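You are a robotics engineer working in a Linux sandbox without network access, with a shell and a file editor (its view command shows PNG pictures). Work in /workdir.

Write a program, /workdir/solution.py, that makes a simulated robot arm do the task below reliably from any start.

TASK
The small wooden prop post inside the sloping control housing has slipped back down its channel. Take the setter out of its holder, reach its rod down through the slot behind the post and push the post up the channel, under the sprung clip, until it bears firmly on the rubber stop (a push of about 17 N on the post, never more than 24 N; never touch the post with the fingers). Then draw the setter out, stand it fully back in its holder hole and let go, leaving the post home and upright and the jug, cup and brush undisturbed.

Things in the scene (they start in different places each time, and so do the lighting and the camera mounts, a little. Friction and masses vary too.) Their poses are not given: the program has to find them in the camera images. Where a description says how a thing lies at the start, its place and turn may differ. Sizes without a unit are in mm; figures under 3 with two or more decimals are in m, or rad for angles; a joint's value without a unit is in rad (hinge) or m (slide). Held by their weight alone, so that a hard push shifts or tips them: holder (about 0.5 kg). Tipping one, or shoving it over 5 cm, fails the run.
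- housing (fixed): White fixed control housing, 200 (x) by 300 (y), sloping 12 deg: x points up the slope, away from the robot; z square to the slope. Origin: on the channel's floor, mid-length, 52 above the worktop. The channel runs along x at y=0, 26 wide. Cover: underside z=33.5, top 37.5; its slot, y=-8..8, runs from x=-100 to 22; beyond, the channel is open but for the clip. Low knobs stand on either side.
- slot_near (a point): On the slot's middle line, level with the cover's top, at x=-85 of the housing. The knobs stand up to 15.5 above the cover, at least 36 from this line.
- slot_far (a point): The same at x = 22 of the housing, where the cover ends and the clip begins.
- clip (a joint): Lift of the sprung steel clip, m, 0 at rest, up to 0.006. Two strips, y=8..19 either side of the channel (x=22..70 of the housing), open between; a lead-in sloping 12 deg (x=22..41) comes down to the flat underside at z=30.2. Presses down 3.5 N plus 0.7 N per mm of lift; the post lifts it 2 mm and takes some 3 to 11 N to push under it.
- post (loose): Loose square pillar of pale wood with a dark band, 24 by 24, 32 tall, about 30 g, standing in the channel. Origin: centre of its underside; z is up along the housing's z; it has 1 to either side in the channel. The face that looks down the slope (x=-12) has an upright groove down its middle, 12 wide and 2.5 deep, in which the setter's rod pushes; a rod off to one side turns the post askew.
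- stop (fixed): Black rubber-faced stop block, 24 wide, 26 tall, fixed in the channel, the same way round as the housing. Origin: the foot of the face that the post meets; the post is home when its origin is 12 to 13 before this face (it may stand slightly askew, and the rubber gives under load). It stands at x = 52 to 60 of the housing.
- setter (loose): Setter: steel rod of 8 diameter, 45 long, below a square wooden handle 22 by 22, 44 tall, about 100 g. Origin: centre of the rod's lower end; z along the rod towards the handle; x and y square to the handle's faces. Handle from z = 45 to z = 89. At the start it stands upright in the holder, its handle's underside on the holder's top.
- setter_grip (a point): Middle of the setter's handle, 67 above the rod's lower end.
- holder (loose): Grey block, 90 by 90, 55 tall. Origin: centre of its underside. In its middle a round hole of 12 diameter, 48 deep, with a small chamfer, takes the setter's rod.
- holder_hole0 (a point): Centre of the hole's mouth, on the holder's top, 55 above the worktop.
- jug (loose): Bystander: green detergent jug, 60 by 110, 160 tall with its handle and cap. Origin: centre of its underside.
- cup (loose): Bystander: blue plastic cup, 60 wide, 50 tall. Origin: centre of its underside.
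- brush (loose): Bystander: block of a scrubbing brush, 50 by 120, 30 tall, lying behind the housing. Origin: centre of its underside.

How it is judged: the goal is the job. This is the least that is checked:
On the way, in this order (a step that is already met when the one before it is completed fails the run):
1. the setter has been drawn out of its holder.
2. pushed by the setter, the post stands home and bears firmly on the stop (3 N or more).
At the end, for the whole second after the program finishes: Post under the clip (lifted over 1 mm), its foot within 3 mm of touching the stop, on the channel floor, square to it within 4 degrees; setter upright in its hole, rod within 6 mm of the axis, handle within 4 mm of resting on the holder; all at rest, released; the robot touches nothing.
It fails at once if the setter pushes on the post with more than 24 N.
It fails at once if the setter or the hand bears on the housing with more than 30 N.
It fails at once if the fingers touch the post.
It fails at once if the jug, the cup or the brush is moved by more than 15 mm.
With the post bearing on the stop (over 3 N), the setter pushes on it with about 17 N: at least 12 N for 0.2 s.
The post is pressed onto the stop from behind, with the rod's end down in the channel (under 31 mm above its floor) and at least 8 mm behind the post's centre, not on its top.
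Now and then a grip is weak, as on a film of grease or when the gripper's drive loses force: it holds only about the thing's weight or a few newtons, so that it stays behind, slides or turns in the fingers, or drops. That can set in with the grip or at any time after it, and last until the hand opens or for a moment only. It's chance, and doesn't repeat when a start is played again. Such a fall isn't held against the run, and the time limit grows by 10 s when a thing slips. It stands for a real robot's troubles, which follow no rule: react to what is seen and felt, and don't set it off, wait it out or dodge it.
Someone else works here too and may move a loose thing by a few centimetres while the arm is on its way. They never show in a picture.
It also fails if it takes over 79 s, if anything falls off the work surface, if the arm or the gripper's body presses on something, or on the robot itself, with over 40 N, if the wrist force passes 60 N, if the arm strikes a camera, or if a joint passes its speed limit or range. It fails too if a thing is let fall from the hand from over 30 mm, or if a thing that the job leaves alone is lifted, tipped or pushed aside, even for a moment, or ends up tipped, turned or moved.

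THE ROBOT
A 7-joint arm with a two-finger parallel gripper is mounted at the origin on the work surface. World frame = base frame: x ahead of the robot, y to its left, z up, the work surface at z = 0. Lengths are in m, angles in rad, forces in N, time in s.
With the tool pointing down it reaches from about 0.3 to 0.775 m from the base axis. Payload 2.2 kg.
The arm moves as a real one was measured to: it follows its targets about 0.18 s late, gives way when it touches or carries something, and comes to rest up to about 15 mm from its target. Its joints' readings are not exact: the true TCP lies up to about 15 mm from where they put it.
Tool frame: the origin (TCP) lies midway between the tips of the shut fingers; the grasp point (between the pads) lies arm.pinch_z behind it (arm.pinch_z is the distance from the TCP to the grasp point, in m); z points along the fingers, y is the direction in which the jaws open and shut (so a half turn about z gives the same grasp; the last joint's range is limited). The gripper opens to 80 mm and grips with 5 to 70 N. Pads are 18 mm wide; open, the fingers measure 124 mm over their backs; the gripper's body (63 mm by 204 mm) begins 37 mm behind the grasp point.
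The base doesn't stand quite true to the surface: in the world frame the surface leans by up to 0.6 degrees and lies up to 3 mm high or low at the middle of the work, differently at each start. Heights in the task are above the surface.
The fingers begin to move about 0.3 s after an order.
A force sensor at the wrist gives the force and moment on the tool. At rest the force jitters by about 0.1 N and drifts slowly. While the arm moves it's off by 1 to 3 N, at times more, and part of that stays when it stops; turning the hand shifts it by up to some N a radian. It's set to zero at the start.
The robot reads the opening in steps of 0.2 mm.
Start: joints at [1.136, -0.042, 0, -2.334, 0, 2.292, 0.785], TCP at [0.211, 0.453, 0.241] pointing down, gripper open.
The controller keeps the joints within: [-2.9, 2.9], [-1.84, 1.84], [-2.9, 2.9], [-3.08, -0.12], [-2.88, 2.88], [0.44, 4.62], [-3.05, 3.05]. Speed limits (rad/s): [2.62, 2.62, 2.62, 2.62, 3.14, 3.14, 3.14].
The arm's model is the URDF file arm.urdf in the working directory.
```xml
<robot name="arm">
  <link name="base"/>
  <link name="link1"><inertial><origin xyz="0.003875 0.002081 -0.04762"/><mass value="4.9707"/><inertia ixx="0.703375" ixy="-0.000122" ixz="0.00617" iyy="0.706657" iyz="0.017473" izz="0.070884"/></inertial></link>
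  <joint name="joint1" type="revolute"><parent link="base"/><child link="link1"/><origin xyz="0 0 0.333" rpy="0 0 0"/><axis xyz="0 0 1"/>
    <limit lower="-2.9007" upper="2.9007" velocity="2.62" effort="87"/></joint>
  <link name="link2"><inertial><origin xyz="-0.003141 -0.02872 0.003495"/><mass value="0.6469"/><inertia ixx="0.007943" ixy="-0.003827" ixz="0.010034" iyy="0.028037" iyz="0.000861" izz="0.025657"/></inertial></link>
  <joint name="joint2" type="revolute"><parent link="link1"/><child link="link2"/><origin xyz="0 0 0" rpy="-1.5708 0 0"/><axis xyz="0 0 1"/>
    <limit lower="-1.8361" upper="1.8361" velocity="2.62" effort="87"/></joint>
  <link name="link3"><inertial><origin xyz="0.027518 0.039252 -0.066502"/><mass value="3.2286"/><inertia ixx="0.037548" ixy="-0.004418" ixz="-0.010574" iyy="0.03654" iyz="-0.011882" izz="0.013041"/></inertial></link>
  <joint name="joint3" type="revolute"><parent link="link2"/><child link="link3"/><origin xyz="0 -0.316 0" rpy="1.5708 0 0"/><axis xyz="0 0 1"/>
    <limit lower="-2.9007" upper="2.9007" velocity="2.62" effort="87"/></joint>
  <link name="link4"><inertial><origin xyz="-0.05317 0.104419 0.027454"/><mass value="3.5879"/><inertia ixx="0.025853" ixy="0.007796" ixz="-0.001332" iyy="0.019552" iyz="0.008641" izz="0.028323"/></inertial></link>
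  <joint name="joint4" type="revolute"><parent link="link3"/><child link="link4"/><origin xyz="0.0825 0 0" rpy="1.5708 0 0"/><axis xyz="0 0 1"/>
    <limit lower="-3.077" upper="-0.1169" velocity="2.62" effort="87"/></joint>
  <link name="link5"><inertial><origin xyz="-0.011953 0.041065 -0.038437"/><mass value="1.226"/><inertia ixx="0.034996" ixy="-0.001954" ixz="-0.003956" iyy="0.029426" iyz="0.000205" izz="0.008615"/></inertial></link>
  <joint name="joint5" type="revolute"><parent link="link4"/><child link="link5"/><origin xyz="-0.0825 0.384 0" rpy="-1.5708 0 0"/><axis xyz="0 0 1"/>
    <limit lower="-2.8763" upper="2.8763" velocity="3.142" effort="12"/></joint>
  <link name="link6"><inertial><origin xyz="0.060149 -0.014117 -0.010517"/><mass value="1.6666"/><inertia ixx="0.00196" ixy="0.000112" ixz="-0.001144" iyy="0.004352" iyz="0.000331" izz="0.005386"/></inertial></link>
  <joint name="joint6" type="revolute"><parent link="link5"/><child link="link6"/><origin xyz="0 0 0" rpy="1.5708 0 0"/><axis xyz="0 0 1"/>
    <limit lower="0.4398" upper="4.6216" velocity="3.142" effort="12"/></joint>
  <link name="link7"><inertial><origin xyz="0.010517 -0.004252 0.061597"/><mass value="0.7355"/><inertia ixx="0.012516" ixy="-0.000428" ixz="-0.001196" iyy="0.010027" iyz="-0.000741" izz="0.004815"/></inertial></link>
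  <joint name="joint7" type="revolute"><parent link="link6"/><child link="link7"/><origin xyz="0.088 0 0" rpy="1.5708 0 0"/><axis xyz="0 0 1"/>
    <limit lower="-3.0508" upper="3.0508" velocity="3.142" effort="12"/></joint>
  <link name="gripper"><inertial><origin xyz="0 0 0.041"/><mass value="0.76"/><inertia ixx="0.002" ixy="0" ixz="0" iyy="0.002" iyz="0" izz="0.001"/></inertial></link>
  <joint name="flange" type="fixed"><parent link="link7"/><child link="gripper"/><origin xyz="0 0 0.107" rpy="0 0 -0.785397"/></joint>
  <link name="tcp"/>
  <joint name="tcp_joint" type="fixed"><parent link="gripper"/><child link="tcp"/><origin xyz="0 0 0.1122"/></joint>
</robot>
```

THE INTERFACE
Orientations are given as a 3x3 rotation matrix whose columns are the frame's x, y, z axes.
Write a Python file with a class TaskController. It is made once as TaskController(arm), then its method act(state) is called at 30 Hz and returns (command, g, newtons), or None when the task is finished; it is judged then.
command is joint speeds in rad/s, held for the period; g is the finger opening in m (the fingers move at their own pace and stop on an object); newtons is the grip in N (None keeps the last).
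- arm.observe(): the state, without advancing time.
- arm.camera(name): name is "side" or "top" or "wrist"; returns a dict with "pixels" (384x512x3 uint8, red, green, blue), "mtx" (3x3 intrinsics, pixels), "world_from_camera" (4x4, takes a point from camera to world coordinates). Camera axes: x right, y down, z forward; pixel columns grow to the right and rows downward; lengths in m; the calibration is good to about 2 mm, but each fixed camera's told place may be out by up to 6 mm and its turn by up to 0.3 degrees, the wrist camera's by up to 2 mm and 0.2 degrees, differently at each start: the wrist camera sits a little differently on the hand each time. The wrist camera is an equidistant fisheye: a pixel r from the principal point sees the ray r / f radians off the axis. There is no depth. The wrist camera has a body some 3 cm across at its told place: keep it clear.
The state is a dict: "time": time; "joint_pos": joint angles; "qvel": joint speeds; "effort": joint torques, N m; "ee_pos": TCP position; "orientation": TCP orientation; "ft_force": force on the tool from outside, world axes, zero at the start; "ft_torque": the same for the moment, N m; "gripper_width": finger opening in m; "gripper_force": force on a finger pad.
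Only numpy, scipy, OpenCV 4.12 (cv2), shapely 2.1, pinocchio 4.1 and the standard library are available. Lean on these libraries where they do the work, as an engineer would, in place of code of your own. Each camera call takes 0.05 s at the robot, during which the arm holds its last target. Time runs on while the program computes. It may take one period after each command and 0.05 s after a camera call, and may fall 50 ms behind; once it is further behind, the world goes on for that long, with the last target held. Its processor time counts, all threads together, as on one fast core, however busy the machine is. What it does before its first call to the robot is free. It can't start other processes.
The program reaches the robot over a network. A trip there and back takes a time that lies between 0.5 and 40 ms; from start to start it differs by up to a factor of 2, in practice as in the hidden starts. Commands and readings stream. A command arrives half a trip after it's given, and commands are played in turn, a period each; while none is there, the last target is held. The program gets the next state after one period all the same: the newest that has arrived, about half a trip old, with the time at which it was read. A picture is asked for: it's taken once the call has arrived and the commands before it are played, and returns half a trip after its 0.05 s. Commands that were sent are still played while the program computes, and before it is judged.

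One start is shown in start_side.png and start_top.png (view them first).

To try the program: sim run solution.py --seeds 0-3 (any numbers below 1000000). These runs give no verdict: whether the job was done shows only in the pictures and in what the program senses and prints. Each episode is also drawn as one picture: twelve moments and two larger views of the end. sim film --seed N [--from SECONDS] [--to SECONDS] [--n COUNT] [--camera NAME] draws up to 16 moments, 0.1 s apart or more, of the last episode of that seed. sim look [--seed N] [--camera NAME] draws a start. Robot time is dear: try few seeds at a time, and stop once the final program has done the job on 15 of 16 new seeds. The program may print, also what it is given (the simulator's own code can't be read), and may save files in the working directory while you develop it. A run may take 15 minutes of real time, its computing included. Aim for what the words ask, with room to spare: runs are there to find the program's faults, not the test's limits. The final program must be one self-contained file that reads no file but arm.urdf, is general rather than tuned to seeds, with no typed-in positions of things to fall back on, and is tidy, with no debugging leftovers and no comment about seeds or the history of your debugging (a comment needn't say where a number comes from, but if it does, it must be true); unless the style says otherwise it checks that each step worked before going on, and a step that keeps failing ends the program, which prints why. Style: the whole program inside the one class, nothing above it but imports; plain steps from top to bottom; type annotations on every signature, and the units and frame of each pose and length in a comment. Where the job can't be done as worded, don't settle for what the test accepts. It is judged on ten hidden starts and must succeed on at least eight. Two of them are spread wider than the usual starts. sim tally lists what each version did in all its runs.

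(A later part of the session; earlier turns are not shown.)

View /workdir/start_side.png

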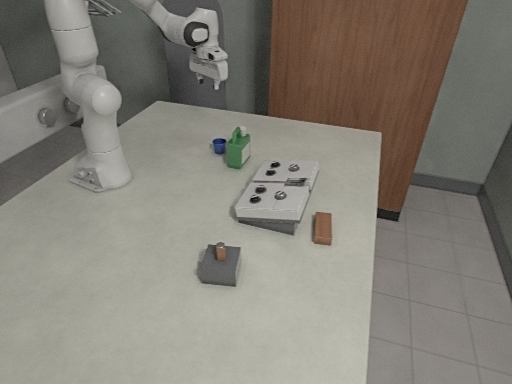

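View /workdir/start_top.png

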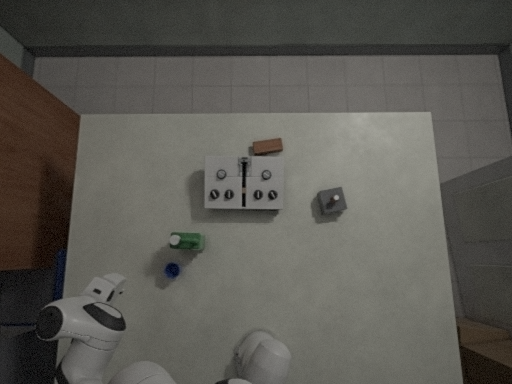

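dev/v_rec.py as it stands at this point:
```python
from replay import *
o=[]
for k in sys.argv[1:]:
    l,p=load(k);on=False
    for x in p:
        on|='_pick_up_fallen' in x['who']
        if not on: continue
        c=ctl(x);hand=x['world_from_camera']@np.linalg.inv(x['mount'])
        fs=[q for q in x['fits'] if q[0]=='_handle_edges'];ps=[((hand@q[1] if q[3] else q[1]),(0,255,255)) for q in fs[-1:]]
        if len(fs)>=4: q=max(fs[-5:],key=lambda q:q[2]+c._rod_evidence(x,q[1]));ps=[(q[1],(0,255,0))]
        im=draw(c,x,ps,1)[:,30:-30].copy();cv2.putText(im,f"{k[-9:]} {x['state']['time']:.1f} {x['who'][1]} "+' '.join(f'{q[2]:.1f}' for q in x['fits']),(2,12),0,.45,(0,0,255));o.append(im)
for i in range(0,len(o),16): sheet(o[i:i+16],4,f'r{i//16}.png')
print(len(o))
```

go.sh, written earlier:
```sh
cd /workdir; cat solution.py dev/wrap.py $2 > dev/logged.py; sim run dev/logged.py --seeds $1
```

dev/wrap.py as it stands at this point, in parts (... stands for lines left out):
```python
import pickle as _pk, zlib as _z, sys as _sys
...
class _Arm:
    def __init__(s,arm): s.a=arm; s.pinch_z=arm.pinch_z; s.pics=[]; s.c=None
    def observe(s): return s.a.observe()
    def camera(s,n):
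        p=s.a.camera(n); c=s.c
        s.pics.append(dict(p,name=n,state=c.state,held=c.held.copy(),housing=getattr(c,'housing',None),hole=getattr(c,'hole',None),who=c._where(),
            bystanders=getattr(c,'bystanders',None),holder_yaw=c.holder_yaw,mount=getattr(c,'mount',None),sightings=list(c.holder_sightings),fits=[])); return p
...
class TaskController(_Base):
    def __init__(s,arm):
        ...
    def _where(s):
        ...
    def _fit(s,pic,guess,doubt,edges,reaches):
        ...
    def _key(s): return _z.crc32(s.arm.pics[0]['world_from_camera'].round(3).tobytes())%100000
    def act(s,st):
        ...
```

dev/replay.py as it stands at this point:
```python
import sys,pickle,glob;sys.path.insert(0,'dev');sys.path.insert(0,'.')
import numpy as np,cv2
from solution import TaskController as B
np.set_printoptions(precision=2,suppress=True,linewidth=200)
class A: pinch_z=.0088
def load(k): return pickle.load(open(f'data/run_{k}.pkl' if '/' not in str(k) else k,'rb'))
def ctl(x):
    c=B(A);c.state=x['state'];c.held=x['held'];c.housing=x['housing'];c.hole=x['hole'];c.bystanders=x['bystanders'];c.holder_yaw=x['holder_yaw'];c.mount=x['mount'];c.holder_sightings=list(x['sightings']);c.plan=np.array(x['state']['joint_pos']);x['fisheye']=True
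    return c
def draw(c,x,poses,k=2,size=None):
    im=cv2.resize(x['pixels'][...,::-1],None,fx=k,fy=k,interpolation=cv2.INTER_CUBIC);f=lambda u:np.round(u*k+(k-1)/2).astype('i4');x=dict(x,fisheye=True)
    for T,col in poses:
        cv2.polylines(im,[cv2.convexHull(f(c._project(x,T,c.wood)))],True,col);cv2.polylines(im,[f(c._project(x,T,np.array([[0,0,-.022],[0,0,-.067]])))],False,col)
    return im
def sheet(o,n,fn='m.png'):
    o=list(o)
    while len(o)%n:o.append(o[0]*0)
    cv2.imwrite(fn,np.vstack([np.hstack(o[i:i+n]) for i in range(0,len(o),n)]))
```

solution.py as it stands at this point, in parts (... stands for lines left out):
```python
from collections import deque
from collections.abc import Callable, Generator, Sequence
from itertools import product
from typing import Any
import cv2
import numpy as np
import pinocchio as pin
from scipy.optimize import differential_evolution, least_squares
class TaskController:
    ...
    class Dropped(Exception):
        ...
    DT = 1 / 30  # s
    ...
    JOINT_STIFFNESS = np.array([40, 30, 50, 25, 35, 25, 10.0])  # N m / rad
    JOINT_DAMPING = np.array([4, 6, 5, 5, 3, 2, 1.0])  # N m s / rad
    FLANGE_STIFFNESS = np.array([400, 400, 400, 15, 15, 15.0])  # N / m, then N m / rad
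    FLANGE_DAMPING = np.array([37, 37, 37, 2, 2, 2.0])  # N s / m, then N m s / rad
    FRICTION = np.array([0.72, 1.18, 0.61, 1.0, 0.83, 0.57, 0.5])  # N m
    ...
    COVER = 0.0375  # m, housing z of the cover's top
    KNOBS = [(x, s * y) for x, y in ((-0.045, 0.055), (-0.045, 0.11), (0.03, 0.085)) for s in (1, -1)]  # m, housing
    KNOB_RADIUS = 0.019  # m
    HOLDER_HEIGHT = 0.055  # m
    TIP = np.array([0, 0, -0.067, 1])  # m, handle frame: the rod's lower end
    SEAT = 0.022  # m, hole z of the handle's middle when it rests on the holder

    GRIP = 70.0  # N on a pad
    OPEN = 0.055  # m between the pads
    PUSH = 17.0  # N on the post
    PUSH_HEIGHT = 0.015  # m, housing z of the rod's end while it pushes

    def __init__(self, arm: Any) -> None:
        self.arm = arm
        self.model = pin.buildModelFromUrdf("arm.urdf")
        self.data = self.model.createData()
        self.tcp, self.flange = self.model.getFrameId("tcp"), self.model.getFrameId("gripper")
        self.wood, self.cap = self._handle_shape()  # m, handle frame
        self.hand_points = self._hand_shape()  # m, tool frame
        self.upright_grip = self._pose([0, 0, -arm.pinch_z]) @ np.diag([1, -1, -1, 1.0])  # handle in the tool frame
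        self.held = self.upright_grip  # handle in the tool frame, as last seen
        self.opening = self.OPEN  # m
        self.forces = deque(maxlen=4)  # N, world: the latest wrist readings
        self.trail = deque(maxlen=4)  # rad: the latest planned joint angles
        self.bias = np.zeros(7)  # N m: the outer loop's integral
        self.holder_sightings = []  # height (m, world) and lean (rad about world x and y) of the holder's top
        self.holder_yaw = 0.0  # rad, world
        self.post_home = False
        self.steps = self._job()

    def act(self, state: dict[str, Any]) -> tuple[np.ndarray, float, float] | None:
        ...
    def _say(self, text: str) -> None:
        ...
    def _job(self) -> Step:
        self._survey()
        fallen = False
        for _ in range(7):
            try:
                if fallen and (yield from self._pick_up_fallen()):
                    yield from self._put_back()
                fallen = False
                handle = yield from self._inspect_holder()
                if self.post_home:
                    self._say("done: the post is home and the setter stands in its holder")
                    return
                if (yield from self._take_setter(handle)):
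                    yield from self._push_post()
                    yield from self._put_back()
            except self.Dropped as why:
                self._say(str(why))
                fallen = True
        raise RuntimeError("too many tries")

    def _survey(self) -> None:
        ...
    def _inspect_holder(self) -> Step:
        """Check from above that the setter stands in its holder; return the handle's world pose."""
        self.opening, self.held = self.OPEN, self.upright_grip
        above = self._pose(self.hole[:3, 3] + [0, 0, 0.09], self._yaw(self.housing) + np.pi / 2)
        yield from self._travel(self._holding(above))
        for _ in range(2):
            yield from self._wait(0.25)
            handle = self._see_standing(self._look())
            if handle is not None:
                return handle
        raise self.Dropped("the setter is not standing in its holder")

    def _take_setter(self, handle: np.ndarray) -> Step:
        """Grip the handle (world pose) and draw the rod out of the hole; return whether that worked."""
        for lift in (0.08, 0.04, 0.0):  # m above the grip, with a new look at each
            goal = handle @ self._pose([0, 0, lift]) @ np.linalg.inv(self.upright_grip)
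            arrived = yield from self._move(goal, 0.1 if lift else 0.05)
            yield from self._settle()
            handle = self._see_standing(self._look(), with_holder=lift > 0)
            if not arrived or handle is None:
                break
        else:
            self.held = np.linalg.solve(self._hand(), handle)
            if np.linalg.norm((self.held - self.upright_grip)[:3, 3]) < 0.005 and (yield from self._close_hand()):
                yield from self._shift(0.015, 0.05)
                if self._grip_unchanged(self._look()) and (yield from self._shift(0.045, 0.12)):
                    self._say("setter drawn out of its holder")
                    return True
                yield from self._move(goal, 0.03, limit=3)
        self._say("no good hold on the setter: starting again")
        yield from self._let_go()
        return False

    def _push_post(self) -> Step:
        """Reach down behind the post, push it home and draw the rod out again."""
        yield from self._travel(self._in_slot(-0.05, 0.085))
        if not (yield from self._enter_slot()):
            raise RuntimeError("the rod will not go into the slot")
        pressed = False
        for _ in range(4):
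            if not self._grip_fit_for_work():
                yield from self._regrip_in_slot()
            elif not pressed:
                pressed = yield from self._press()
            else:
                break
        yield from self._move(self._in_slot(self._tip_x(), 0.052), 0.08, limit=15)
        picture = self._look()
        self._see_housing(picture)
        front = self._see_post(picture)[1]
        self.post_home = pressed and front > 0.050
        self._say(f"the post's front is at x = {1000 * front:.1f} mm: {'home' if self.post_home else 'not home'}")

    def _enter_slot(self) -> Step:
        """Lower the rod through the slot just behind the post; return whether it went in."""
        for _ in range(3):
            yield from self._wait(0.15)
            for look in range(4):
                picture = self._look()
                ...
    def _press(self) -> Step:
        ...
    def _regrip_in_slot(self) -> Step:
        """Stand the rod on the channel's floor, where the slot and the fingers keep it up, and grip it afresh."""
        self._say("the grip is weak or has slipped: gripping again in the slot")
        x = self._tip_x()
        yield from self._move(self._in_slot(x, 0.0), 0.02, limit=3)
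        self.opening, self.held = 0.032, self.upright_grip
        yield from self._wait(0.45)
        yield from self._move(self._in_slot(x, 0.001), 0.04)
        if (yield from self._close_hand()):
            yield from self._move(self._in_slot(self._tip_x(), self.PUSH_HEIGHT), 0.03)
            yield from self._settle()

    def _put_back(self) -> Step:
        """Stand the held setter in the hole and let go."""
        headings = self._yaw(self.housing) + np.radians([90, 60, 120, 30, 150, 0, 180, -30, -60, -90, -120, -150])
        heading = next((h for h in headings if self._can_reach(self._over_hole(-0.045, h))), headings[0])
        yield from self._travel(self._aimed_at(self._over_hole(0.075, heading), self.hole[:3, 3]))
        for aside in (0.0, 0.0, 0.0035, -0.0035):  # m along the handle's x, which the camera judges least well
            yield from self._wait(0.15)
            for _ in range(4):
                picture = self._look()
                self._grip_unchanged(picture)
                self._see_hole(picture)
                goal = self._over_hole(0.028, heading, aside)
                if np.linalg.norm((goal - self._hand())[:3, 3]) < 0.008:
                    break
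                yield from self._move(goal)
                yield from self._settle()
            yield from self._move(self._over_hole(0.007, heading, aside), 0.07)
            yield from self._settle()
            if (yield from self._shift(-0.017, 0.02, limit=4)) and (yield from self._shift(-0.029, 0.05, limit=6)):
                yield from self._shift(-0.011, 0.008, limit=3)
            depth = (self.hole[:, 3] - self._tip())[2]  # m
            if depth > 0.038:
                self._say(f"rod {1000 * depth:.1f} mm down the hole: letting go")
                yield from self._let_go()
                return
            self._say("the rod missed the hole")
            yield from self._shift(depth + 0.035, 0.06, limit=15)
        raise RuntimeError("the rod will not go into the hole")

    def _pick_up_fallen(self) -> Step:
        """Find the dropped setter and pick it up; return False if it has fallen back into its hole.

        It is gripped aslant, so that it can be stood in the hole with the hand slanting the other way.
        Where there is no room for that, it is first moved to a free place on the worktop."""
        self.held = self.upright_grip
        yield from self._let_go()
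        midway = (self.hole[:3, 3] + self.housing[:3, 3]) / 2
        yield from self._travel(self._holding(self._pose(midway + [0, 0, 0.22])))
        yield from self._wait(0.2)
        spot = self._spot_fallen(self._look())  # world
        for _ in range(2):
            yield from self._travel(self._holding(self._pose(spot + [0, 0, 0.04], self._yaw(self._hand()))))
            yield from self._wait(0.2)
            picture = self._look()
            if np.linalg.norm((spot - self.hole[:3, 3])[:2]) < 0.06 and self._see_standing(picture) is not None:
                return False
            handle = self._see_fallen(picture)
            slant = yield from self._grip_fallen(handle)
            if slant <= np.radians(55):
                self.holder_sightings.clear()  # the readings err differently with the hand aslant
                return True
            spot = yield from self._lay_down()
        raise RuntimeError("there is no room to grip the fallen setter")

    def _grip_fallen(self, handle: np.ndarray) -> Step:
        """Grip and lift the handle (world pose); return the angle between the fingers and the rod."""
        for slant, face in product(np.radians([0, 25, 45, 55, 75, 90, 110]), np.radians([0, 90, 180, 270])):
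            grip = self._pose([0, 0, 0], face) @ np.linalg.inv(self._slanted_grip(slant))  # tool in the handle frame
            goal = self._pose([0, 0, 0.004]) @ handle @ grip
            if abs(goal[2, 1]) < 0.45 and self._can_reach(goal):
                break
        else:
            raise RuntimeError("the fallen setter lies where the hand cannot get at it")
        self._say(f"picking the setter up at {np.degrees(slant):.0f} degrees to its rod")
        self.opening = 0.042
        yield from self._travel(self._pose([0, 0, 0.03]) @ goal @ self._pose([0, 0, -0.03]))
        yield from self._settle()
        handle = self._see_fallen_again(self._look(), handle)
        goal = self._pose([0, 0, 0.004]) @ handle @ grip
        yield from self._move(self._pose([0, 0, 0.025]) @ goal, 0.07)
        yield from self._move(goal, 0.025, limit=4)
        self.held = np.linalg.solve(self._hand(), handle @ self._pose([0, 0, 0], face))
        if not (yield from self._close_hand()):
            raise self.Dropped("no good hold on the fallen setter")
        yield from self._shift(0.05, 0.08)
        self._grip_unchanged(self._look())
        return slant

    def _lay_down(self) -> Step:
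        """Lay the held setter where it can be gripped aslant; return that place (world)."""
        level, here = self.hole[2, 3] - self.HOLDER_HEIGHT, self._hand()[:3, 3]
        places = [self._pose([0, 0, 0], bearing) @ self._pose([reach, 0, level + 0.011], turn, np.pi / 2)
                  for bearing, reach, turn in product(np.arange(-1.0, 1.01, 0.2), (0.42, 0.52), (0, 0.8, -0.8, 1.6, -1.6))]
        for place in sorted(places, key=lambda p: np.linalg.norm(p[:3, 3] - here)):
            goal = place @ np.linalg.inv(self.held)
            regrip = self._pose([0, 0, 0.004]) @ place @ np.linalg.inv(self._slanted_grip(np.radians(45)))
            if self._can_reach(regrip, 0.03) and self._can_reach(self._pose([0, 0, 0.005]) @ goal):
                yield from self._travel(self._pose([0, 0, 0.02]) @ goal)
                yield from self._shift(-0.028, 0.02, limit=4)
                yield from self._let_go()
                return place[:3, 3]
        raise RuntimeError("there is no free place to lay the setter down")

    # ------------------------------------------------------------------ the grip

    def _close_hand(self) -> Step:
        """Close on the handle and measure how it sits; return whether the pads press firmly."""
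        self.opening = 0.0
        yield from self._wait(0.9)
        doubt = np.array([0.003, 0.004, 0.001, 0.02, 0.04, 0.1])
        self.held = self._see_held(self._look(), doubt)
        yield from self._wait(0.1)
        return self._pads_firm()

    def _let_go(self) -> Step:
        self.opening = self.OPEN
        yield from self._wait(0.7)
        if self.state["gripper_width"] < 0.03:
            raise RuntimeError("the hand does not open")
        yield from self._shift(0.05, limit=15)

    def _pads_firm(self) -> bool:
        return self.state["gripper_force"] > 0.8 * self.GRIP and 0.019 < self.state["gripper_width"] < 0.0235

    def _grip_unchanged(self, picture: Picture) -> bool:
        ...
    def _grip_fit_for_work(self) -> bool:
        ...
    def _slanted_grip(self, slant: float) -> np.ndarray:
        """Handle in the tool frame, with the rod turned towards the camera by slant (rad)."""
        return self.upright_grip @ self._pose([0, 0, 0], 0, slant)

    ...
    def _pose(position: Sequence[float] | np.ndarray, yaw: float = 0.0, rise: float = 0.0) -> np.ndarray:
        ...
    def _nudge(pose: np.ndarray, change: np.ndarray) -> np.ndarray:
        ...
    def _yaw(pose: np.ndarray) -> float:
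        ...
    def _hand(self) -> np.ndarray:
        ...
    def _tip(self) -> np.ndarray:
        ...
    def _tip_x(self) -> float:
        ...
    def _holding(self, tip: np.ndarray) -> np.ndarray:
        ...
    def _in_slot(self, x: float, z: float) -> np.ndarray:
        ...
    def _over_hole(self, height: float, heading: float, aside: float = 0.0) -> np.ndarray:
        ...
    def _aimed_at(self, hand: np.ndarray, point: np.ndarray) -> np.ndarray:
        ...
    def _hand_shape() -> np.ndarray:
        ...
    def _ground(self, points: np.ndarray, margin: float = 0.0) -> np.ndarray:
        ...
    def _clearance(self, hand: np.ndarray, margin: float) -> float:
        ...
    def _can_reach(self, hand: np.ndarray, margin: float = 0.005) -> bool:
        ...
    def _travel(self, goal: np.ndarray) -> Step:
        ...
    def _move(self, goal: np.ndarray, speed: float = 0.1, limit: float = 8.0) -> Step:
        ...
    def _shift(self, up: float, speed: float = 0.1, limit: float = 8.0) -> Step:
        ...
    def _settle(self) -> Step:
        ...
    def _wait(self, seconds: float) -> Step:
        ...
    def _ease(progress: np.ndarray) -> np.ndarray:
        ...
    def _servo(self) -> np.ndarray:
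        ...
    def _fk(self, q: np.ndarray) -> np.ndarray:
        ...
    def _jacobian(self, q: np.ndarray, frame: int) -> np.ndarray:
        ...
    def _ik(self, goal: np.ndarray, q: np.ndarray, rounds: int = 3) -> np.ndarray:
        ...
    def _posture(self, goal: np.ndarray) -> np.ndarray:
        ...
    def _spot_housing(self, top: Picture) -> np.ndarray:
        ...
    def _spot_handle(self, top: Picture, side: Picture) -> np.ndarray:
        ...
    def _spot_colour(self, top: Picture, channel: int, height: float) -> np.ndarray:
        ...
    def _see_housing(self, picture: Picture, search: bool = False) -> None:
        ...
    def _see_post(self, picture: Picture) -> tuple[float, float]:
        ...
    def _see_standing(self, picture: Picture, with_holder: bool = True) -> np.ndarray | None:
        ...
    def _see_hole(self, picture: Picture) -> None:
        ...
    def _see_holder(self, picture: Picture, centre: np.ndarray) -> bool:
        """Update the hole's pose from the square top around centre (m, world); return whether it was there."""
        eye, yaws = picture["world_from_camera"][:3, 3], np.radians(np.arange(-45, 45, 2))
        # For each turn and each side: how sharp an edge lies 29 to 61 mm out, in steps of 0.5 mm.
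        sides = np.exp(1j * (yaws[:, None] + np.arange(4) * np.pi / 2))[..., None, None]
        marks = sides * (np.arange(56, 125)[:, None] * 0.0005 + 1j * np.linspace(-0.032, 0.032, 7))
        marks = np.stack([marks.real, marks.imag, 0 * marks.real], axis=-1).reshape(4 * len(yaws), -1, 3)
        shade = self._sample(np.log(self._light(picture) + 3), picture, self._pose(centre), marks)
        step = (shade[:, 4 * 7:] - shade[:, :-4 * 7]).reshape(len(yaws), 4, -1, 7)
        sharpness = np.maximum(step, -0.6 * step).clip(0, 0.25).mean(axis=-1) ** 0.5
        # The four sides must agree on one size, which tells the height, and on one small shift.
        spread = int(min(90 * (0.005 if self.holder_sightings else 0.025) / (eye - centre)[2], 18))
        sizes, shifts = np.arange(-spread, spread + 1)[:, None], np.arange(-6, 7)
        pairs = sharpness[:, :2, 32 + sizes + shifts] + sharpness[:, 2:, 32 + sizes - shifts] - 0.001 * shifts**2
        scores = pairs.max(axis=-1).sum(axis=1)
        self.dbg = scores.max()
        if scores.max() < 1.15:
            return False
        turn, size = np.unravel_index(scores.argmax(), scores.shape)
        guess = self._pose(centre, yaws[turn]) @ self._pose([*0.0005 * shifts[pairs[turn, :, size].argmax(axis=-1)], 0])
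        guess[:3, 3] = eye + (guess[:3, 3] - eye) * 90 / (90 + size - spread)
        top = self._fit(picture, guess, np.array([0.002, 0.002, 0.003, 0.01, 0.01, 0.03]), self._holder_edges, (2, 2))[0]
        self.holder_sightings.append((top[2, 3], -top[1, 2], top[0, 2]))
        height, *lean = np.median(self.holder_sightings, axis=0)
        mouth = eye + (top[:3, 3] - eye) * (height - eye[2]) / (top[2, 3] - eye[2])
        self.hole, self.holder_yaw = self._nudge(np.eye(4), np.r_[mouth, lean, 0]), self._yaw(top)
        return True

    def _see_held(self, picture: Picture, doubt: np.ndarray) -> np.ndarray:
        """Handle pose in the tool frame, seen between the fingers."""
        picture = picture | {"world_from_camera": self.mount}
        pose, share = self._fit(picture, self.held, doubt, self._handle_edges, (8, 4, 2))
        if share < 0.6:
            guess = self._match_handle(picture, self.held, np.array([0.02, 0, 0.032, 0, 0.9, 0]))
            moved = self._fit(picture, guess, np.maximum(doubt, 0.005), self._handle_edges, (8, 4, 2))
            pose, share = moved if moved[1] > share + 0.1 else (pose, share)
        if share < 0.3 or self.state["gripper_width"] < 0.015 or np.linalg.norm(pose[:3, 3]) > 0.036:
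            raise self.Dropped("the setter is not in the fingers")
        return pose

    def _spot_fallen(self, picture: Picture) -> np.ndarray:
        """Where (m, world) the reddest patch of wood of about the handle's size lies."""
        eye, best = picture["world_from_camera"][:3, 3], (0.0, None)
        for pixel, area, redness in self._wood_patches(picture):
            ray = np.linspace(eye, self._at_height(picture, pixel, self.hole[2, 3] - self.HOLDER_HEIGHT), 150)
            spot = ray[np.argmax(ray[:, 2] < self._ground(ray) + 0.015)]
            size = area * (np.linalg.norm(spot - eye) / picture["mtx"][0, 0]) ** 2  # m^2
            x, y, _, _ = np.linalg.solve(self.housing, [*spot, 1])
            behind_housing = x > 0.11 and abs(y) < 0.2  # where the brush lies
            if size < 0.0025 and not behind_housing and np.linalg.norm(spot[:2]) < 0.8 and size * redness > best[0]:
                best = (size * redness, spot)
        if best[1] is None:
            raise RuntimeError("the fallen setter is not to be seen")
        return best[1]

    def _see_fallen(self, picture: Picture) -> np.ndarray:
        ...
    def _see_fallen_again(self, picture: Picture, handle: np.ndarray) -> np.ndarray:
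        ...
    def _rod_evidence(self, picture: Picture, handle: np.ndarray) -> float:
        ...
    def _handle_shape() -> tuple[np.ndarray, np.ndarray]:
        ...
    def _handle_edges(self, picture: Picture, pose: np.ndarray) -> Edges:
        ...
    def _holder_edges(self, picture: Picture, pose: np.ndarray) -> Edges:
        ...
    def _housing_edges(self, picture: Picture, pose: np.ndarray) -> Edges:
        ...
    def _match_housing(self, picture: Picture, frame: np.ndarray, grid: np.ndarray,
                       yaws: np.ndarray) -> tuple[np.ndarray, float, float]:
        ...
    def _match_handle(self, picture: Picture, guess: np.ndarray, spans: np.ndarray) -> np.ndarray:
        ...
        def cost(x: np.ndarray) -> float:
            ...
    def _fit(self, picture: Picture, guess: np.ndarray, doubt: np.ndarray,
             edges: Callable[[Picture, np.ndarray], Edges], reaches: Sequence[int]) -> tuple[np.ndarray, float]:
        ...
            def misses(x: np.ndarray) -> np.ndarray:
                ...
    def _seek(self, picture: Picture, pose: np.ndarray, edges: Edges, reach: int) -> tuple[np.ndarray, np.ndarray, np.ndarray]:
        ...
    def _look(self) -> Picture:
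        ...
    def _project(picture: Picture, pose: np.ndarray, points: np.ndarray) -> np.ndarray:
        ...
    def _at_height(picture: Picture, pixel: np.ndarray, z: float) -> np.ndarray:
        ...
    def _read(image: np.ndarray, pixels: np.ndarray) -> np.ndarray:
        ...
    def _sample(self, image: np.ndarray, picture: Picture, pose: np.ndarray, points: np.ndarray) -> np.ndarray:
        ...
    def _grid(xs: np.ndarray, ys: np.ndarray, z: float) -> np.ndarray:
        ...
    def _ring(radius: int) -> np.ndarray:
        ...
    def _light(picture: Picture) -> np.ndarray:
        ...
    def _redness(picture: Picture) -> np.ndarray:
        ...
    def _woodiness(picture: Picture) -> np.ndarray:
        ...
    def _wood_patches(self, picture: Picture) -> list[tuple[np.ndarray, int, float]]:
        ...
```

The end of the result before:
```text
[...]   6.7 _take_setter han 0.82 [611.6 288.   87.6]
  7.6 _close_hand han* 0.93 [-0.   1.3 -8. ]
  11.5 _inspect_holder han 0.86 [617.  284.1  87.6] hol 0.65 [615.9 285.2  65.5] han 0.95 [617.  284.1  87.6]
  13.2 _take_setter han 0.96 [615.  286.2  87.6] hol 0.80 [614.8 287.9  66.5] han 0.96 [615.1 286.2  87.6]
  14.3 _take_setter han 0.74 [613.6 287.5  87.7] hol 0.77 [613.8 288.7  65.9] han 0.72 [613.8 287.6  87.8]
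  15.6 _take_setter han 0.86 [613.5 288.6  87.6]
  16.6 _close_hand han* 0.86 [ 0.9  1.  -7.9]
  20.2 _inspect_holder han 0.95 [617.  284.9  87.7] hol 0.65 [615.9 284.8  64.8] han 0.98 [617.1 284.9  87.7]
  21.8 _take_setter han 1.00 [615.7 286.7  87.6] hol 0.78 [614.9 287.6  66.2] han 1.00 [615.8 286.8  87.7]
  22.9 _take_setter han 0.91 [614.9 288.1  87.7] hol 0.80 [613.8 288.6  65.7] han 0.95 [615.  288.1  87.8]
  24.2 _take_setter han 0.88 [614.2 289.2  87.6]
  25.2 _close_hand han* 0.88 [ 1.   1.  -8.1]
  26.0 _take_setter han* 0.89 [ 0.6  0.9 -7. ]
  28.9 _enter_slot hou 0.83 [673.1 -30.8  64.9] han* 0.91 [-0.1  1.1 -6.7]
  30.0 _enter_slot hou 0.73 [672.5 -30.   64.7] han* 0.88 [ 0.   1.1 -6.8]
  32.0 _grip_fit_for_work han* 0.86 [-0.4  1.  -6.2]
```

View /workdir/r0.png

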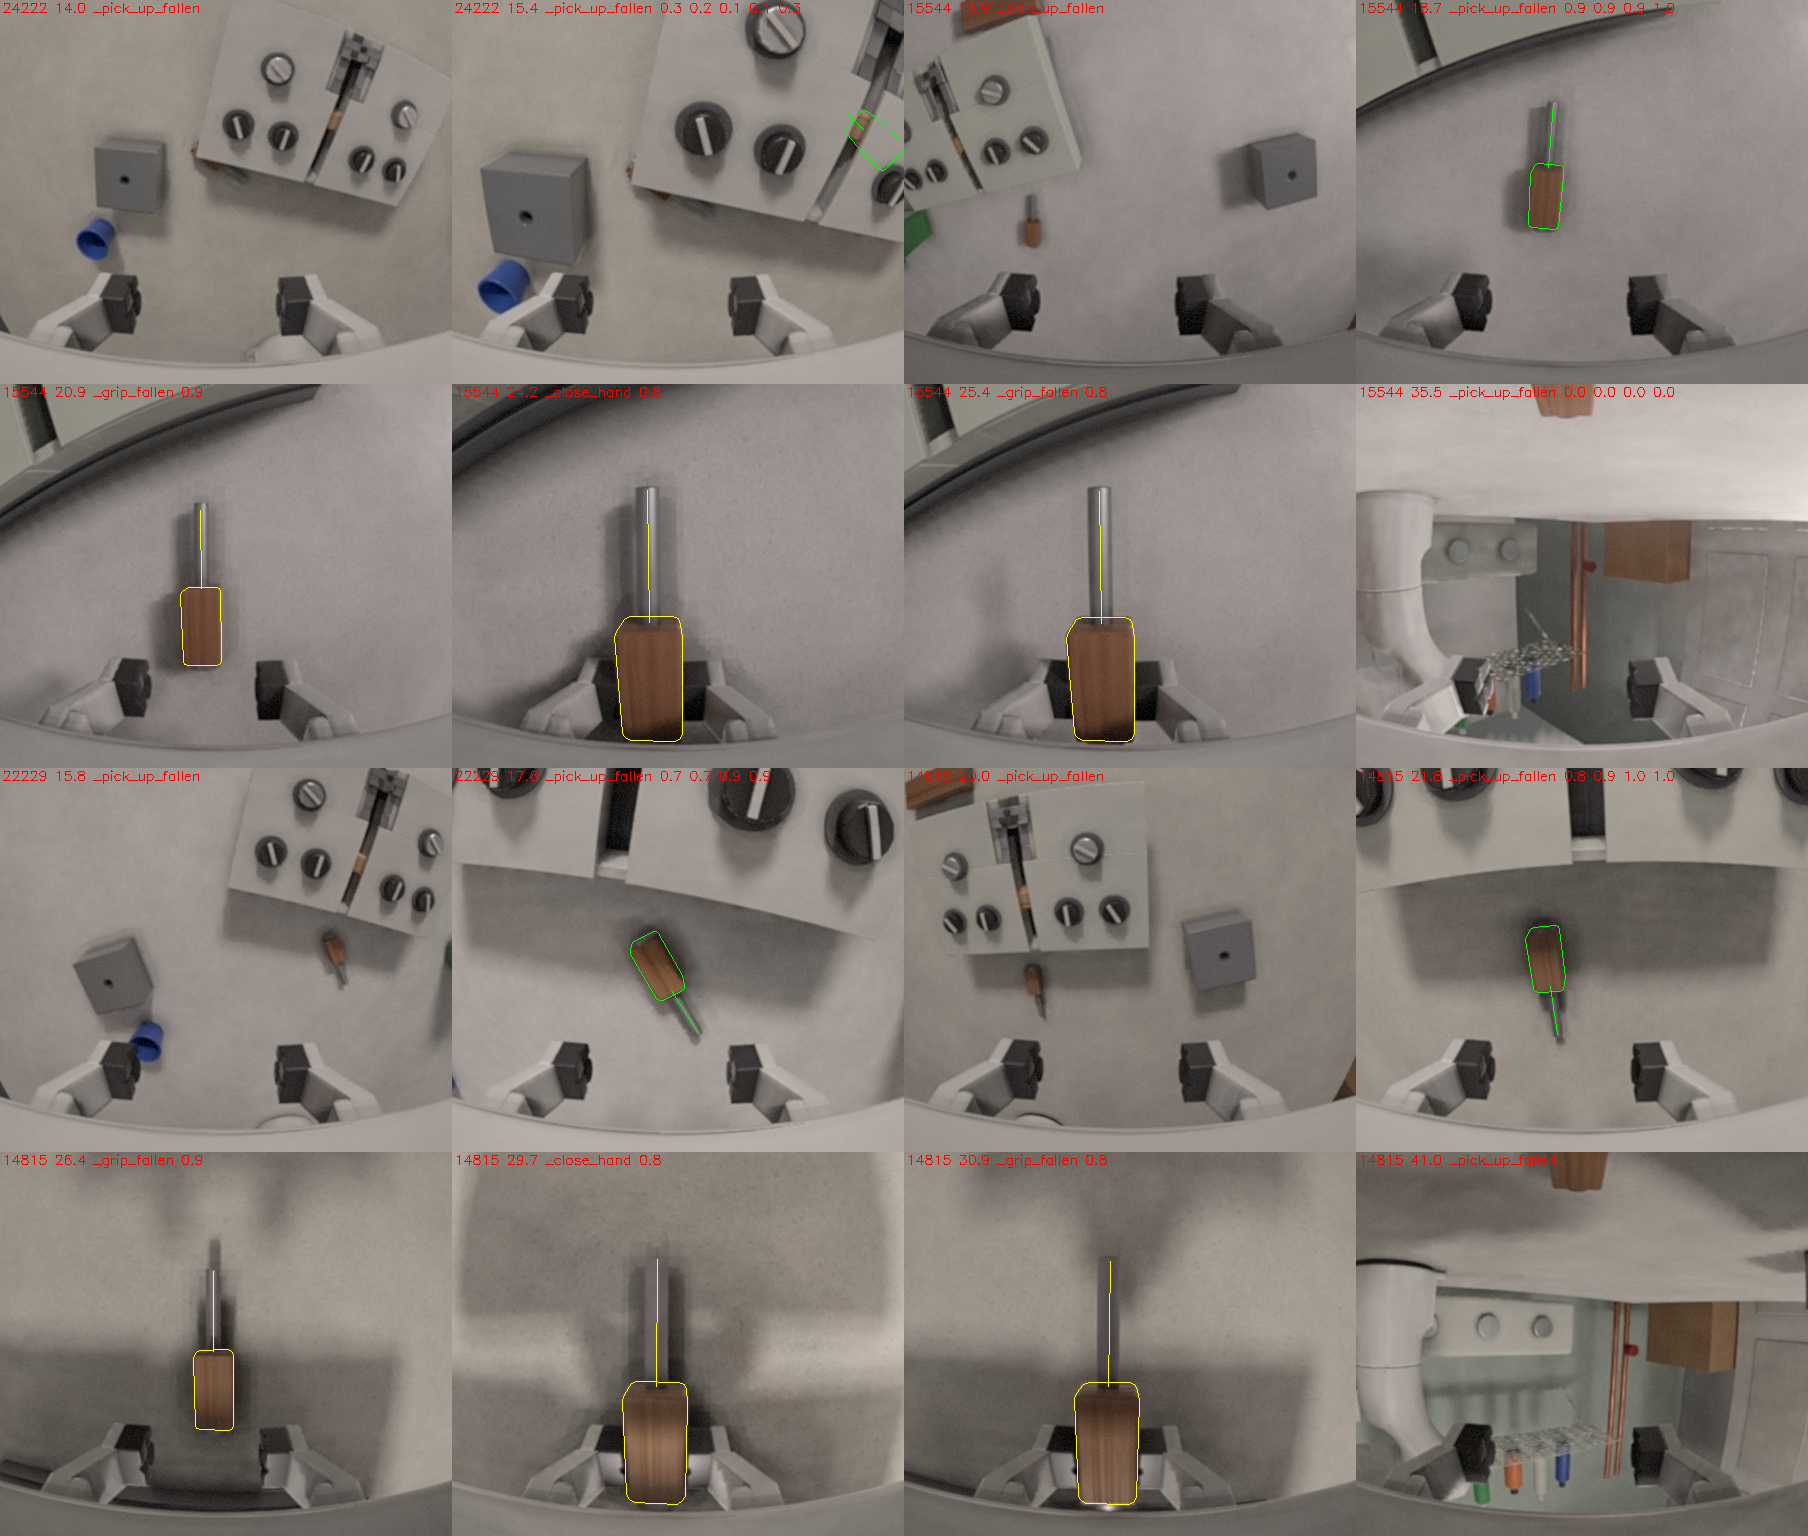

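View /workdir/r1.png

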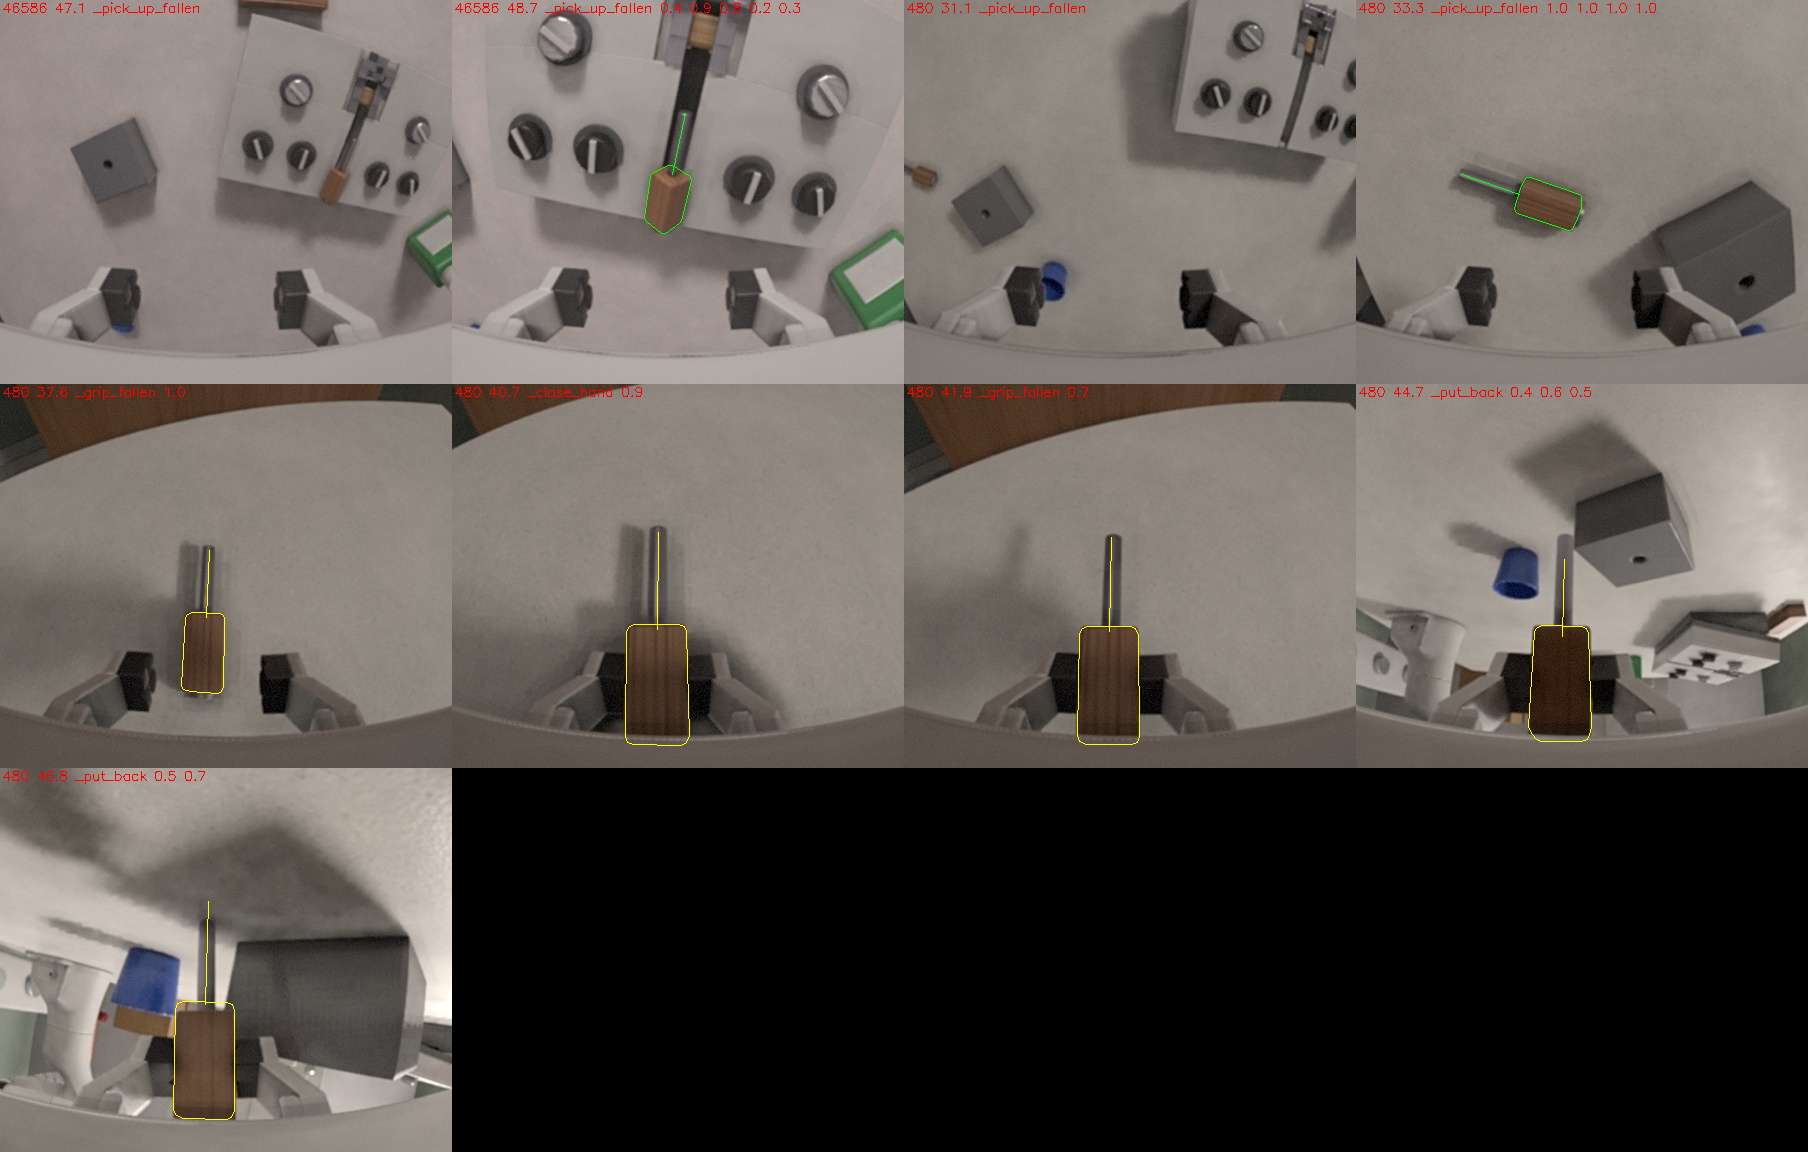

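```bash
cd /workdir; python3 - <<'E'
s=open('solution.py').read()
def rep(a,b):
    global s
    assert s.count(a)==1,(s.count(a),a); s=s.replace(a,b)
def cut(a,b,new):
    global s
    i=s.index(a);j=s.index(b,i);s=s[:i]+new+s[j:]
rep("        self.dbg = scores.max()\n","")
rep("scores.max() < 1.15","scores.max() < 1.25")
rep("""        self.holder_sightings = []  # height (m, world) and lean (rad about world x and y) of the holder's top
""","""        # Height (m, world) and lean (rad about world x and y) of the holder's top, each time it was seen.
        # The joint readings err differently with the hand aslant, so those sightings are kept apart.
        self.sightings = {"upright": [], "aslant": []}
""")
rep("""        spread = int(min(90 * (0.005 if self.holder_sightings else 0.025) / (eye - centre)[2], 18))
""","""        sightings = self.sightings["upright" if self._hand()[2, 2] < -0.95 else "aslant"]
        spread = int(np.clip(90 * (0.006 if sightings else 0.025) / (eye - centre)[2], 1, 18))
""")
rep("self.holder_sightings.append((top","sightings.append((top")
rep("np.median(self.holder_sightings, axis=0)","np.median(sightings, axis=0)")
rep("""        for lift in (0.08, 0.04, 0.0):  # m above the grip, with a new look at each
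""","""        lifts = (0.08, 0.04, 0.0) if len(self.sightings["upright"]) < 3 else (0.04, 0.0)
        for lift in lifts:  # m above the grip, with a new look at each
""")
rep("(0.0, 0.0, 0.0035, -0.0035)","(0.0, 0.003, -0.003, 0.0)")
cut("        for _ in range(2):\n            yield from self._travel(self._holding(self._pose(spot","        self._say(f\"picking",'''        yield from self._travel(self._holding(self._pose(spot + [0, 0, 0.04])))
        yield from self._wait(0.2)
        picture = self._look()
        if np.linalg.norm((spot - self.hole[:3, 3])[:2]) < 0.06 and self._see_standing(picture) is not None:
            return False
        handle = self._see_fallen(picture)  # world
        for _ in range(2):
            if 0 <= (yield from self._grip_fallen(handle)) <= 55:
                return True
            handle = yield from self._lay_down()
        raise RuntimeError("there is no room to grip the fallen setter aslant")

    def _grip_fallen(self, handle: np.ndarray) -> Step:
        """Grip and lift the handle (world pose); return the slant (degrees) of the rod in the fingers."""
        faces = [side + off for off in (0, 15, -15, 30, -30) for side in (0, 90, 180, 270)]  # degrees about the rod
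        for slant, face in product((0, 25, 45, 55, 75, 90, -90, 110, -110, -135), np.radians(faces)):
            grip = self._pose([0, 0, 0], face) @ np.linalg.inv(self._slanted_grip(slant))  # tool in the handle frame
            goal = self._pose([0, 0, 0.004]) @ handle @ grip
            if abs(goal[2, 1]) < 0.45 and self._can_reach(goal):
                break
        else:
            raise RuntimeError("the fallen setter lies where the hand cannot get at it")
''')
rep("{np.degrees(slant):.0f} degrees","{slant} degrees")
rep("self.opening = 0.042\n","self.opening, self.held = 0.044, self.upright_grip\n")
rep('''        """Lay the held setter where it can be gripped aslant; return that place (world)."""''','''        """Lay the held setter where it can be gripped aslant; return the handle's world pose there."""''')
rep("self._slanted_grip(np.radians(45))","self._slanted_grip(45)")
rep("""            goal = place @ np.linalg.inv(self.held)
            regrip""","""            goal = min((place @ self._pose([0, 0, 0], roll) @ np.linalg.inv(self.held) for roll in (0, np.pi)),
                       key=lambda hand: hand[2, 2])
            regrip""")
rep("return place[:3, 3]","return place")
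rep('''by slant (rad)."""
        return self.upright_grip @ self._pose([0, 0, 0], 0, slant)''','''by slant (degrees)."""
        return self.upright_grip @ self._pose([0, 0, 0], 0, np.radians(slant))''')
cut("    def _close_hand(","    def _let_go(",'''    def _close_hand(self) -> Step:
        """Close on the handle while it rests on something and measure how it sits; return whether the pads press firmly."""
        for _ in range(3):
            self.opening = 0.0
            yield from self._wait(1.05)
            if self._pads_firm():
                self.held = self._see_held(self._look(), np.array([0.003, 0.004, 0.001, 0.02, 0.04, 0.1]))
                return True
            self._say(f"poor grip ({self.state['gripper_force']:.0f} N at {1000 * self.state['gripper_width']:.0f} mm): opening")
            self.opening = self.AJAR
            yield from self._wait(0.6)
        return False

''')
rep("    PUSH = 17.0","    AJAR = 0.034  # m between the pads: clear of the handle, but it cannot topple\n    PUSH = 17.0")
rep("self.opening, self.held = 0.032, self.upright_grip","self.opening, self.held = self.AJAR, self.upright_grip")
rep("""        if (yield from self._close_hand()):
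            yield from self._move(self._in_slot(self._tip_x(), self.PUSH_HEIGHT), 0.03)
            yield from self._settle()
""","""        if not (yield from self._close_hand()):
            raise RuntimeError("cannot get a firm grip on the setter")
        yield from self._move(self._in_slot(self._tip_x(), self.PUSH_HEIGHT), 0.03)
        yield from self._settle()
""")
cut("    def _see_held(","    def _spot_fallen(",'''    def _see_held(self, picture: Picture, doubt: np.ndarray) -> np.ndarray:
        """Handle pose in the tool frame, seen between the fingers; doubt as in _fit."""
        if self.state["gripper_width"] < 0.015:
            raise self.Dropped("the fingers are empty")
        picture = picture | {"world_from_camera": self.mount}
        if self.held[2, 2] > -0.85 and self.held[0, 2] < 0 or self.held[2, 2] > -0.5:
            # Held aslant, the handle shows neither its cap nor its pitch, so only a shift is measured.
            pose, share = self._fit(picture, self.held, doubt * [0.3, 1, 1, 1, 0.02, 0.2], self._handle_edges, (8, 4, 2))
            return pose if share > 0.5 else self.held
        pose, share = self._fit(picture, self.held, doubt, self._handle_edges, (8, 4, 2))
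        if share < 0.6:
            guess = self._match_handle(picture, self.held, np.array([0.02, 0, 0.032, 0, 0.9, 0]))
            moved = self._fit(picture, guess, np.maximum(doubt, 0.005), self._handle_edges, (8, 4, 2))
            pose, share = moved if moved[1] > share + 0.1 else (pose, share)
        if share < 0.3 or np.linalg.norm(pose[:3, 3]) > 0.036:
            raise self.Dropped("the setter is not to be seen in the fingers")
        return pose

''')
rep("        if self.held[2, 2] > -0.85 and self.held[0, 2] < 0 or self.held[2, 2] > -0.5:\n","        if np.linalg.solve(self.held, self.mount)[2, 3] < 0.035 or self.held[2, 2] > -0.5:\n")
open('solution.py','w').write(s)
E
sed -i 's/sightings=list(c.holder_sightings)/sightings={k:list(v) for k,v in c.sightings.items()}/' dev/wrap.py
sed -i "s/c.holder_sightings=list(x\['sightings'\])/c.sightings={k:list(v) for k,v in x['sightings'].items()} if isinstance(x['sightings'],dict) else dict(upright=list(x['sightings']),aslant=[])/" dev/replay.py
python3 - <<'E'
import sys,time;sys.path.insert(0,'/workdir/dev')
from replay import *
for k in (22229,46586,15544,14815):
    l,p=load(f'data/f1/run_{k}.pkl');x=[x for x in p if len(x['fits'])>=4 and '_pick_up_fallen' in x['who']][0];c=ctl(x);c.trail.extend([c.plan]*4)
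    t=time.time();H=c._see_fallen(x);t1=time.time()
    try: next(c._grip_fallen(H))
    except RuntimeError as e: print(e)
    print(k,H[:3,3],H[:3,2],np.linalg.solve(c.housing,H)[:3,3]*1000,t1-t,time.time()-t1)
l,p=load('data/f1/run_480.pkl');o=[]
for x in p[-4:]:
    c=ctl(x);S=c._see_held(x,np.array([0.005, 0.002, 0.005, 0.01, 0.1, 0.01]));print((c.held@c.TIP)*1000,(S@c.TIP)*1000)
x=p[-2];c=ctl(x);print(c.hole[:3,3]*1000);c._see_hole(x);print(c.hole[:3,3]*1000,c._project(x,c.hole,np.zeros(3)))
E
```

```text
the fallen setter lies where the hand cannot get at it
22229 [ 0.48 -0.03  0.02] [0.89 0.45 0.05] [-176.24  -31.01   -2.68] 0.707693338394165 0.022457599639892578
 48.7 s  picking the setter up at 75 degrees to its rod
46586 [ 0.59 -0.02  0.09] [-0.94  0.18 -0.28] [-70.5   -1.87  46.98] 0.944239616394043 0.014970779418945312
 18.7 s  picking the setter up at 75 degrees to its rod
15544 [ 0.47 -0.02  0.02] [-0.99  0.1   0.  ] [-211.79  -24.4     0.76] 0.7504119873046875 0.01958632469177246
 21.8 s  picking the setter up at 75 degrees to its rod
14815 [ 0.43 -0.07  0.01] [1.   0.09 0.05] [-179.68   34.96   -3.38] 0.7690861225128174 0.020846843719482422
[  43.77   -0.21   41.89 1000.  ] [  44.97    0.42   39.77 1000.  ]
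[  45.19    0.02   39.47 1000.  ] [  43.71    0.11   40.25 1000.  ]
[  42.19    0.4    42.16 1000.  ] [  42.19    0.4    42.16 1000.  ]
[  27.46   -0.06   54.83 1000.  ] [  52.49    1.12   36.54 1000.  ]
[464.16 395.52  65.74]
[465.75 402.3   70.6 ] [314.82 174.88]
```

```bash
cd /workdir; python3 - <<'E'
s=open('solution.py').read()
def rep(a,b):
    global s
    assert s.count(a)==1,(s.count(a),a); s=s.replace(a,b)
rep("""        for slant, face in product((0, 25, 45, 55, 75, 90, -90, 110, -110, -135), np.radians(faces)):
""","""        slants = (0, 25, 45, 55, 75, 90, -90, 110, -110, -135)  # degrees
        for lift, slant, face in product((0.004, 0.011), slants, np.radians(faces)):  # lift: m above the handle's middle
""")
assert s.count("self._pose([0, 0, 0.004]) @ handle @ grip")==2
s=s.replace("self._pose([0, 0, 0.004]) @ handle @ grip","self._pose([0, 0, lift]) @ handle @ grip")
open('solution.py','w').write(s)
E
python3 - <<'E'
import sys,time;sys.path.insert(0,'/workdir/dev')
from replay import *
l,p=load(f'data/f1/run_22229.pkl');x=[x for x in p if len(x['fits'])>=4 and '_pick_up_fallen' in x['who']][0];c=ctl(x);c.trail.extend([c.plan]*4)
next(c._grip_fallen(c._see_fallen(x)))
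E
cat > dev/f1.py <<'E'
_FAULTS.update({15544:('_push_post',1.2,'drop'),22229:('_enter_slot',0.1,'drop'),46586:('_put_back',0.3,'drop'),480:('_put_back',2.6,'drop')})
E
bash dev/go.sh 1,2,4,5 dev/f1.py;  python3 dev/v_rec.py 15544 22229 46586 480
```

```text
 17.6 s  picking the setter up at 90 degrees to its rod
seed 1: ran (52.01 s, 0.26 s of it while the program computed)
  peaks (forces smoothed over 0.04 s; joint_speed as a share of its limit): {'wrist_N': 4.33, 'joint_speed': 0.54}
  printed:
     10.6 s  setter drawn out of its holder
       INJECT ('_push_post', 1.2, 'drop') 11.8 ['_job', '_push_post', '_travel']
     13.2 s  the fingers are empty
     18.8 s  picking the setter up at 55 degrees to its rod
     31.4 s  the holder is not clearly seen
     38.4 s  the rod missed the hole
     41.9 s  the rod missed the hole
     46.0 s  the rod missed the hole
     49.6 s  the rod missed the hole
     50.7 s  giving up: the rod will not go into the hole
    LOG 15544
seed 2: stopped at 79.00 s: out of time (79.0 s, 1.54 s of it while the program computed)
  peaks (forces smoothed over 0.04 s; joint_speed as a share of its limit): {'wrist_N': 2.13, 'joint_speed': 0.55}
  printed:
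      8.9 s  setter drawn out of its holder
       INJECT ('_enter_slot', 0.1, 'drop') 10.8 ['_job', '_push_post', '_enter_slot', '_wait']
     11.9 s  the fingers are empty
     17.5 s  picking the setter up at 45 degrees to its rod
     25.7 s  poor grip (70 N at 28 mm): opening
     27.4 s  poor grip (70 N at 28 mm): opening
     29.0 s  poor grip (70 N at 28 mm): opening
     29.6 s  no good hold on the fallen setter
     37.7 s  picking the setter up at 25 degrees to its rod
     43.0 s  the fallen setter is not where it was seen
     50.5 s  picking the setter up at 55 degrees to its rod
     55.7 s  the fallen setter is not where it was seen
     63.3 s  picking the setter up at 55 degrees to its rod
     68.5 s  the fallen setter is not where it was seen
     76.2 s  picking the setter up at 55 degrees to its rod
seed 4: stopped at 89.00 s: out of time (89.0 s, 0.9 s of it while the program computed)
  peaks (forces smoothed over 0.04 s; joint_speed as a share of its limit): {'wrist_N': 17.47, 'joint_speed': 0.55}
  printed:
      9.5 s  setter drawn out of its holder
     22.2 s  push ended at x = 34.1 mm with 16.7 N
     24.1 s  the post's front is at x = 58.0 mm: home
       INJECT ('_put_back', 0.3, 'drop') 24.4 ['_job', '_put_back', '_travel']
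     26.3 s  the fingers are empty
     31.4 s  picking the setter up at 55 degrees to its rod
     39.1 s  poor grip (54 N at 6 mm): opening
     40.7 s  poor grip (65 N at 24 mm): opening
     42.4 s  poor grip (64 N at 24 mm): opening
     43.0 s  no good hold on the fallen setter
     50.6 s  picking the setter up at 75 degrees to its rod
     57.3 s  poor grip (24 N at 1 mm): opening
     59.0 s  poor grip (5 N at 0 mm): opening
     60.6 s  poor grip (4 N at 0 mm): opening
     61.2 s  no good hold on the fallen setter
     67.6 s  picking the setter up at 55 degrees to its rod
     76.0 s  poor grip (70 N at 28 mm): opening
     77.7 s  poor grip (70 N at 28 mm): opening
     79.3 s  poor grip (70 N at 28 mm): opening
     80.0 s  no good hold on the fallen setter
     87.9 s  picking the setter up at 55 degrees to its rod
seed 5: ran (78.15 s, 0.55 s of it while the program computed)
  peaks (forces smoothed over 0.04 s; joint_speed as a share of its limit): {'wrist_N': 22.82, 'joint_speed': 0.58}
  printed:
      8.8 s  setter drawn out of its holder
     21.7 s  push ended at x = 29.2 mm with 16.8 N
     23.6 s  the post's front is at x = 53.5 mm: home
       INJECT ('_put_back', 2.6, 'drop') 26.2 ['_job', '_put_back', '_wait']
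     27.4 s  the fingers are empty
     32.9 s  picking the setter up at 75 degrees to its rod
     45.5 s  picking the setter up at 45 degrees to its rod
     58.6 s  the holder is not clearly seen
     60.3 s  the holder is not clearly seen
     62.0 s  the holder is not clearly seen
     66.0 s  rod 61.5 mm down the hole: letting go
     71.1 s  the setter is not standing in its holder
     76.5 s  giving up: cannot make out how the fallen setter lies
    LOG 480
seed 1 drawn, picture: /workdir/pics/film_49_1.png
seed 2 drawn, picture: /workdir/pics/film_49_2.png
seed 4 drawn, picture: /workdir/pics/film_49_4.png
seed 5 drawn, picture: /workdir/pics/film_49_5.png
4 run
31
```

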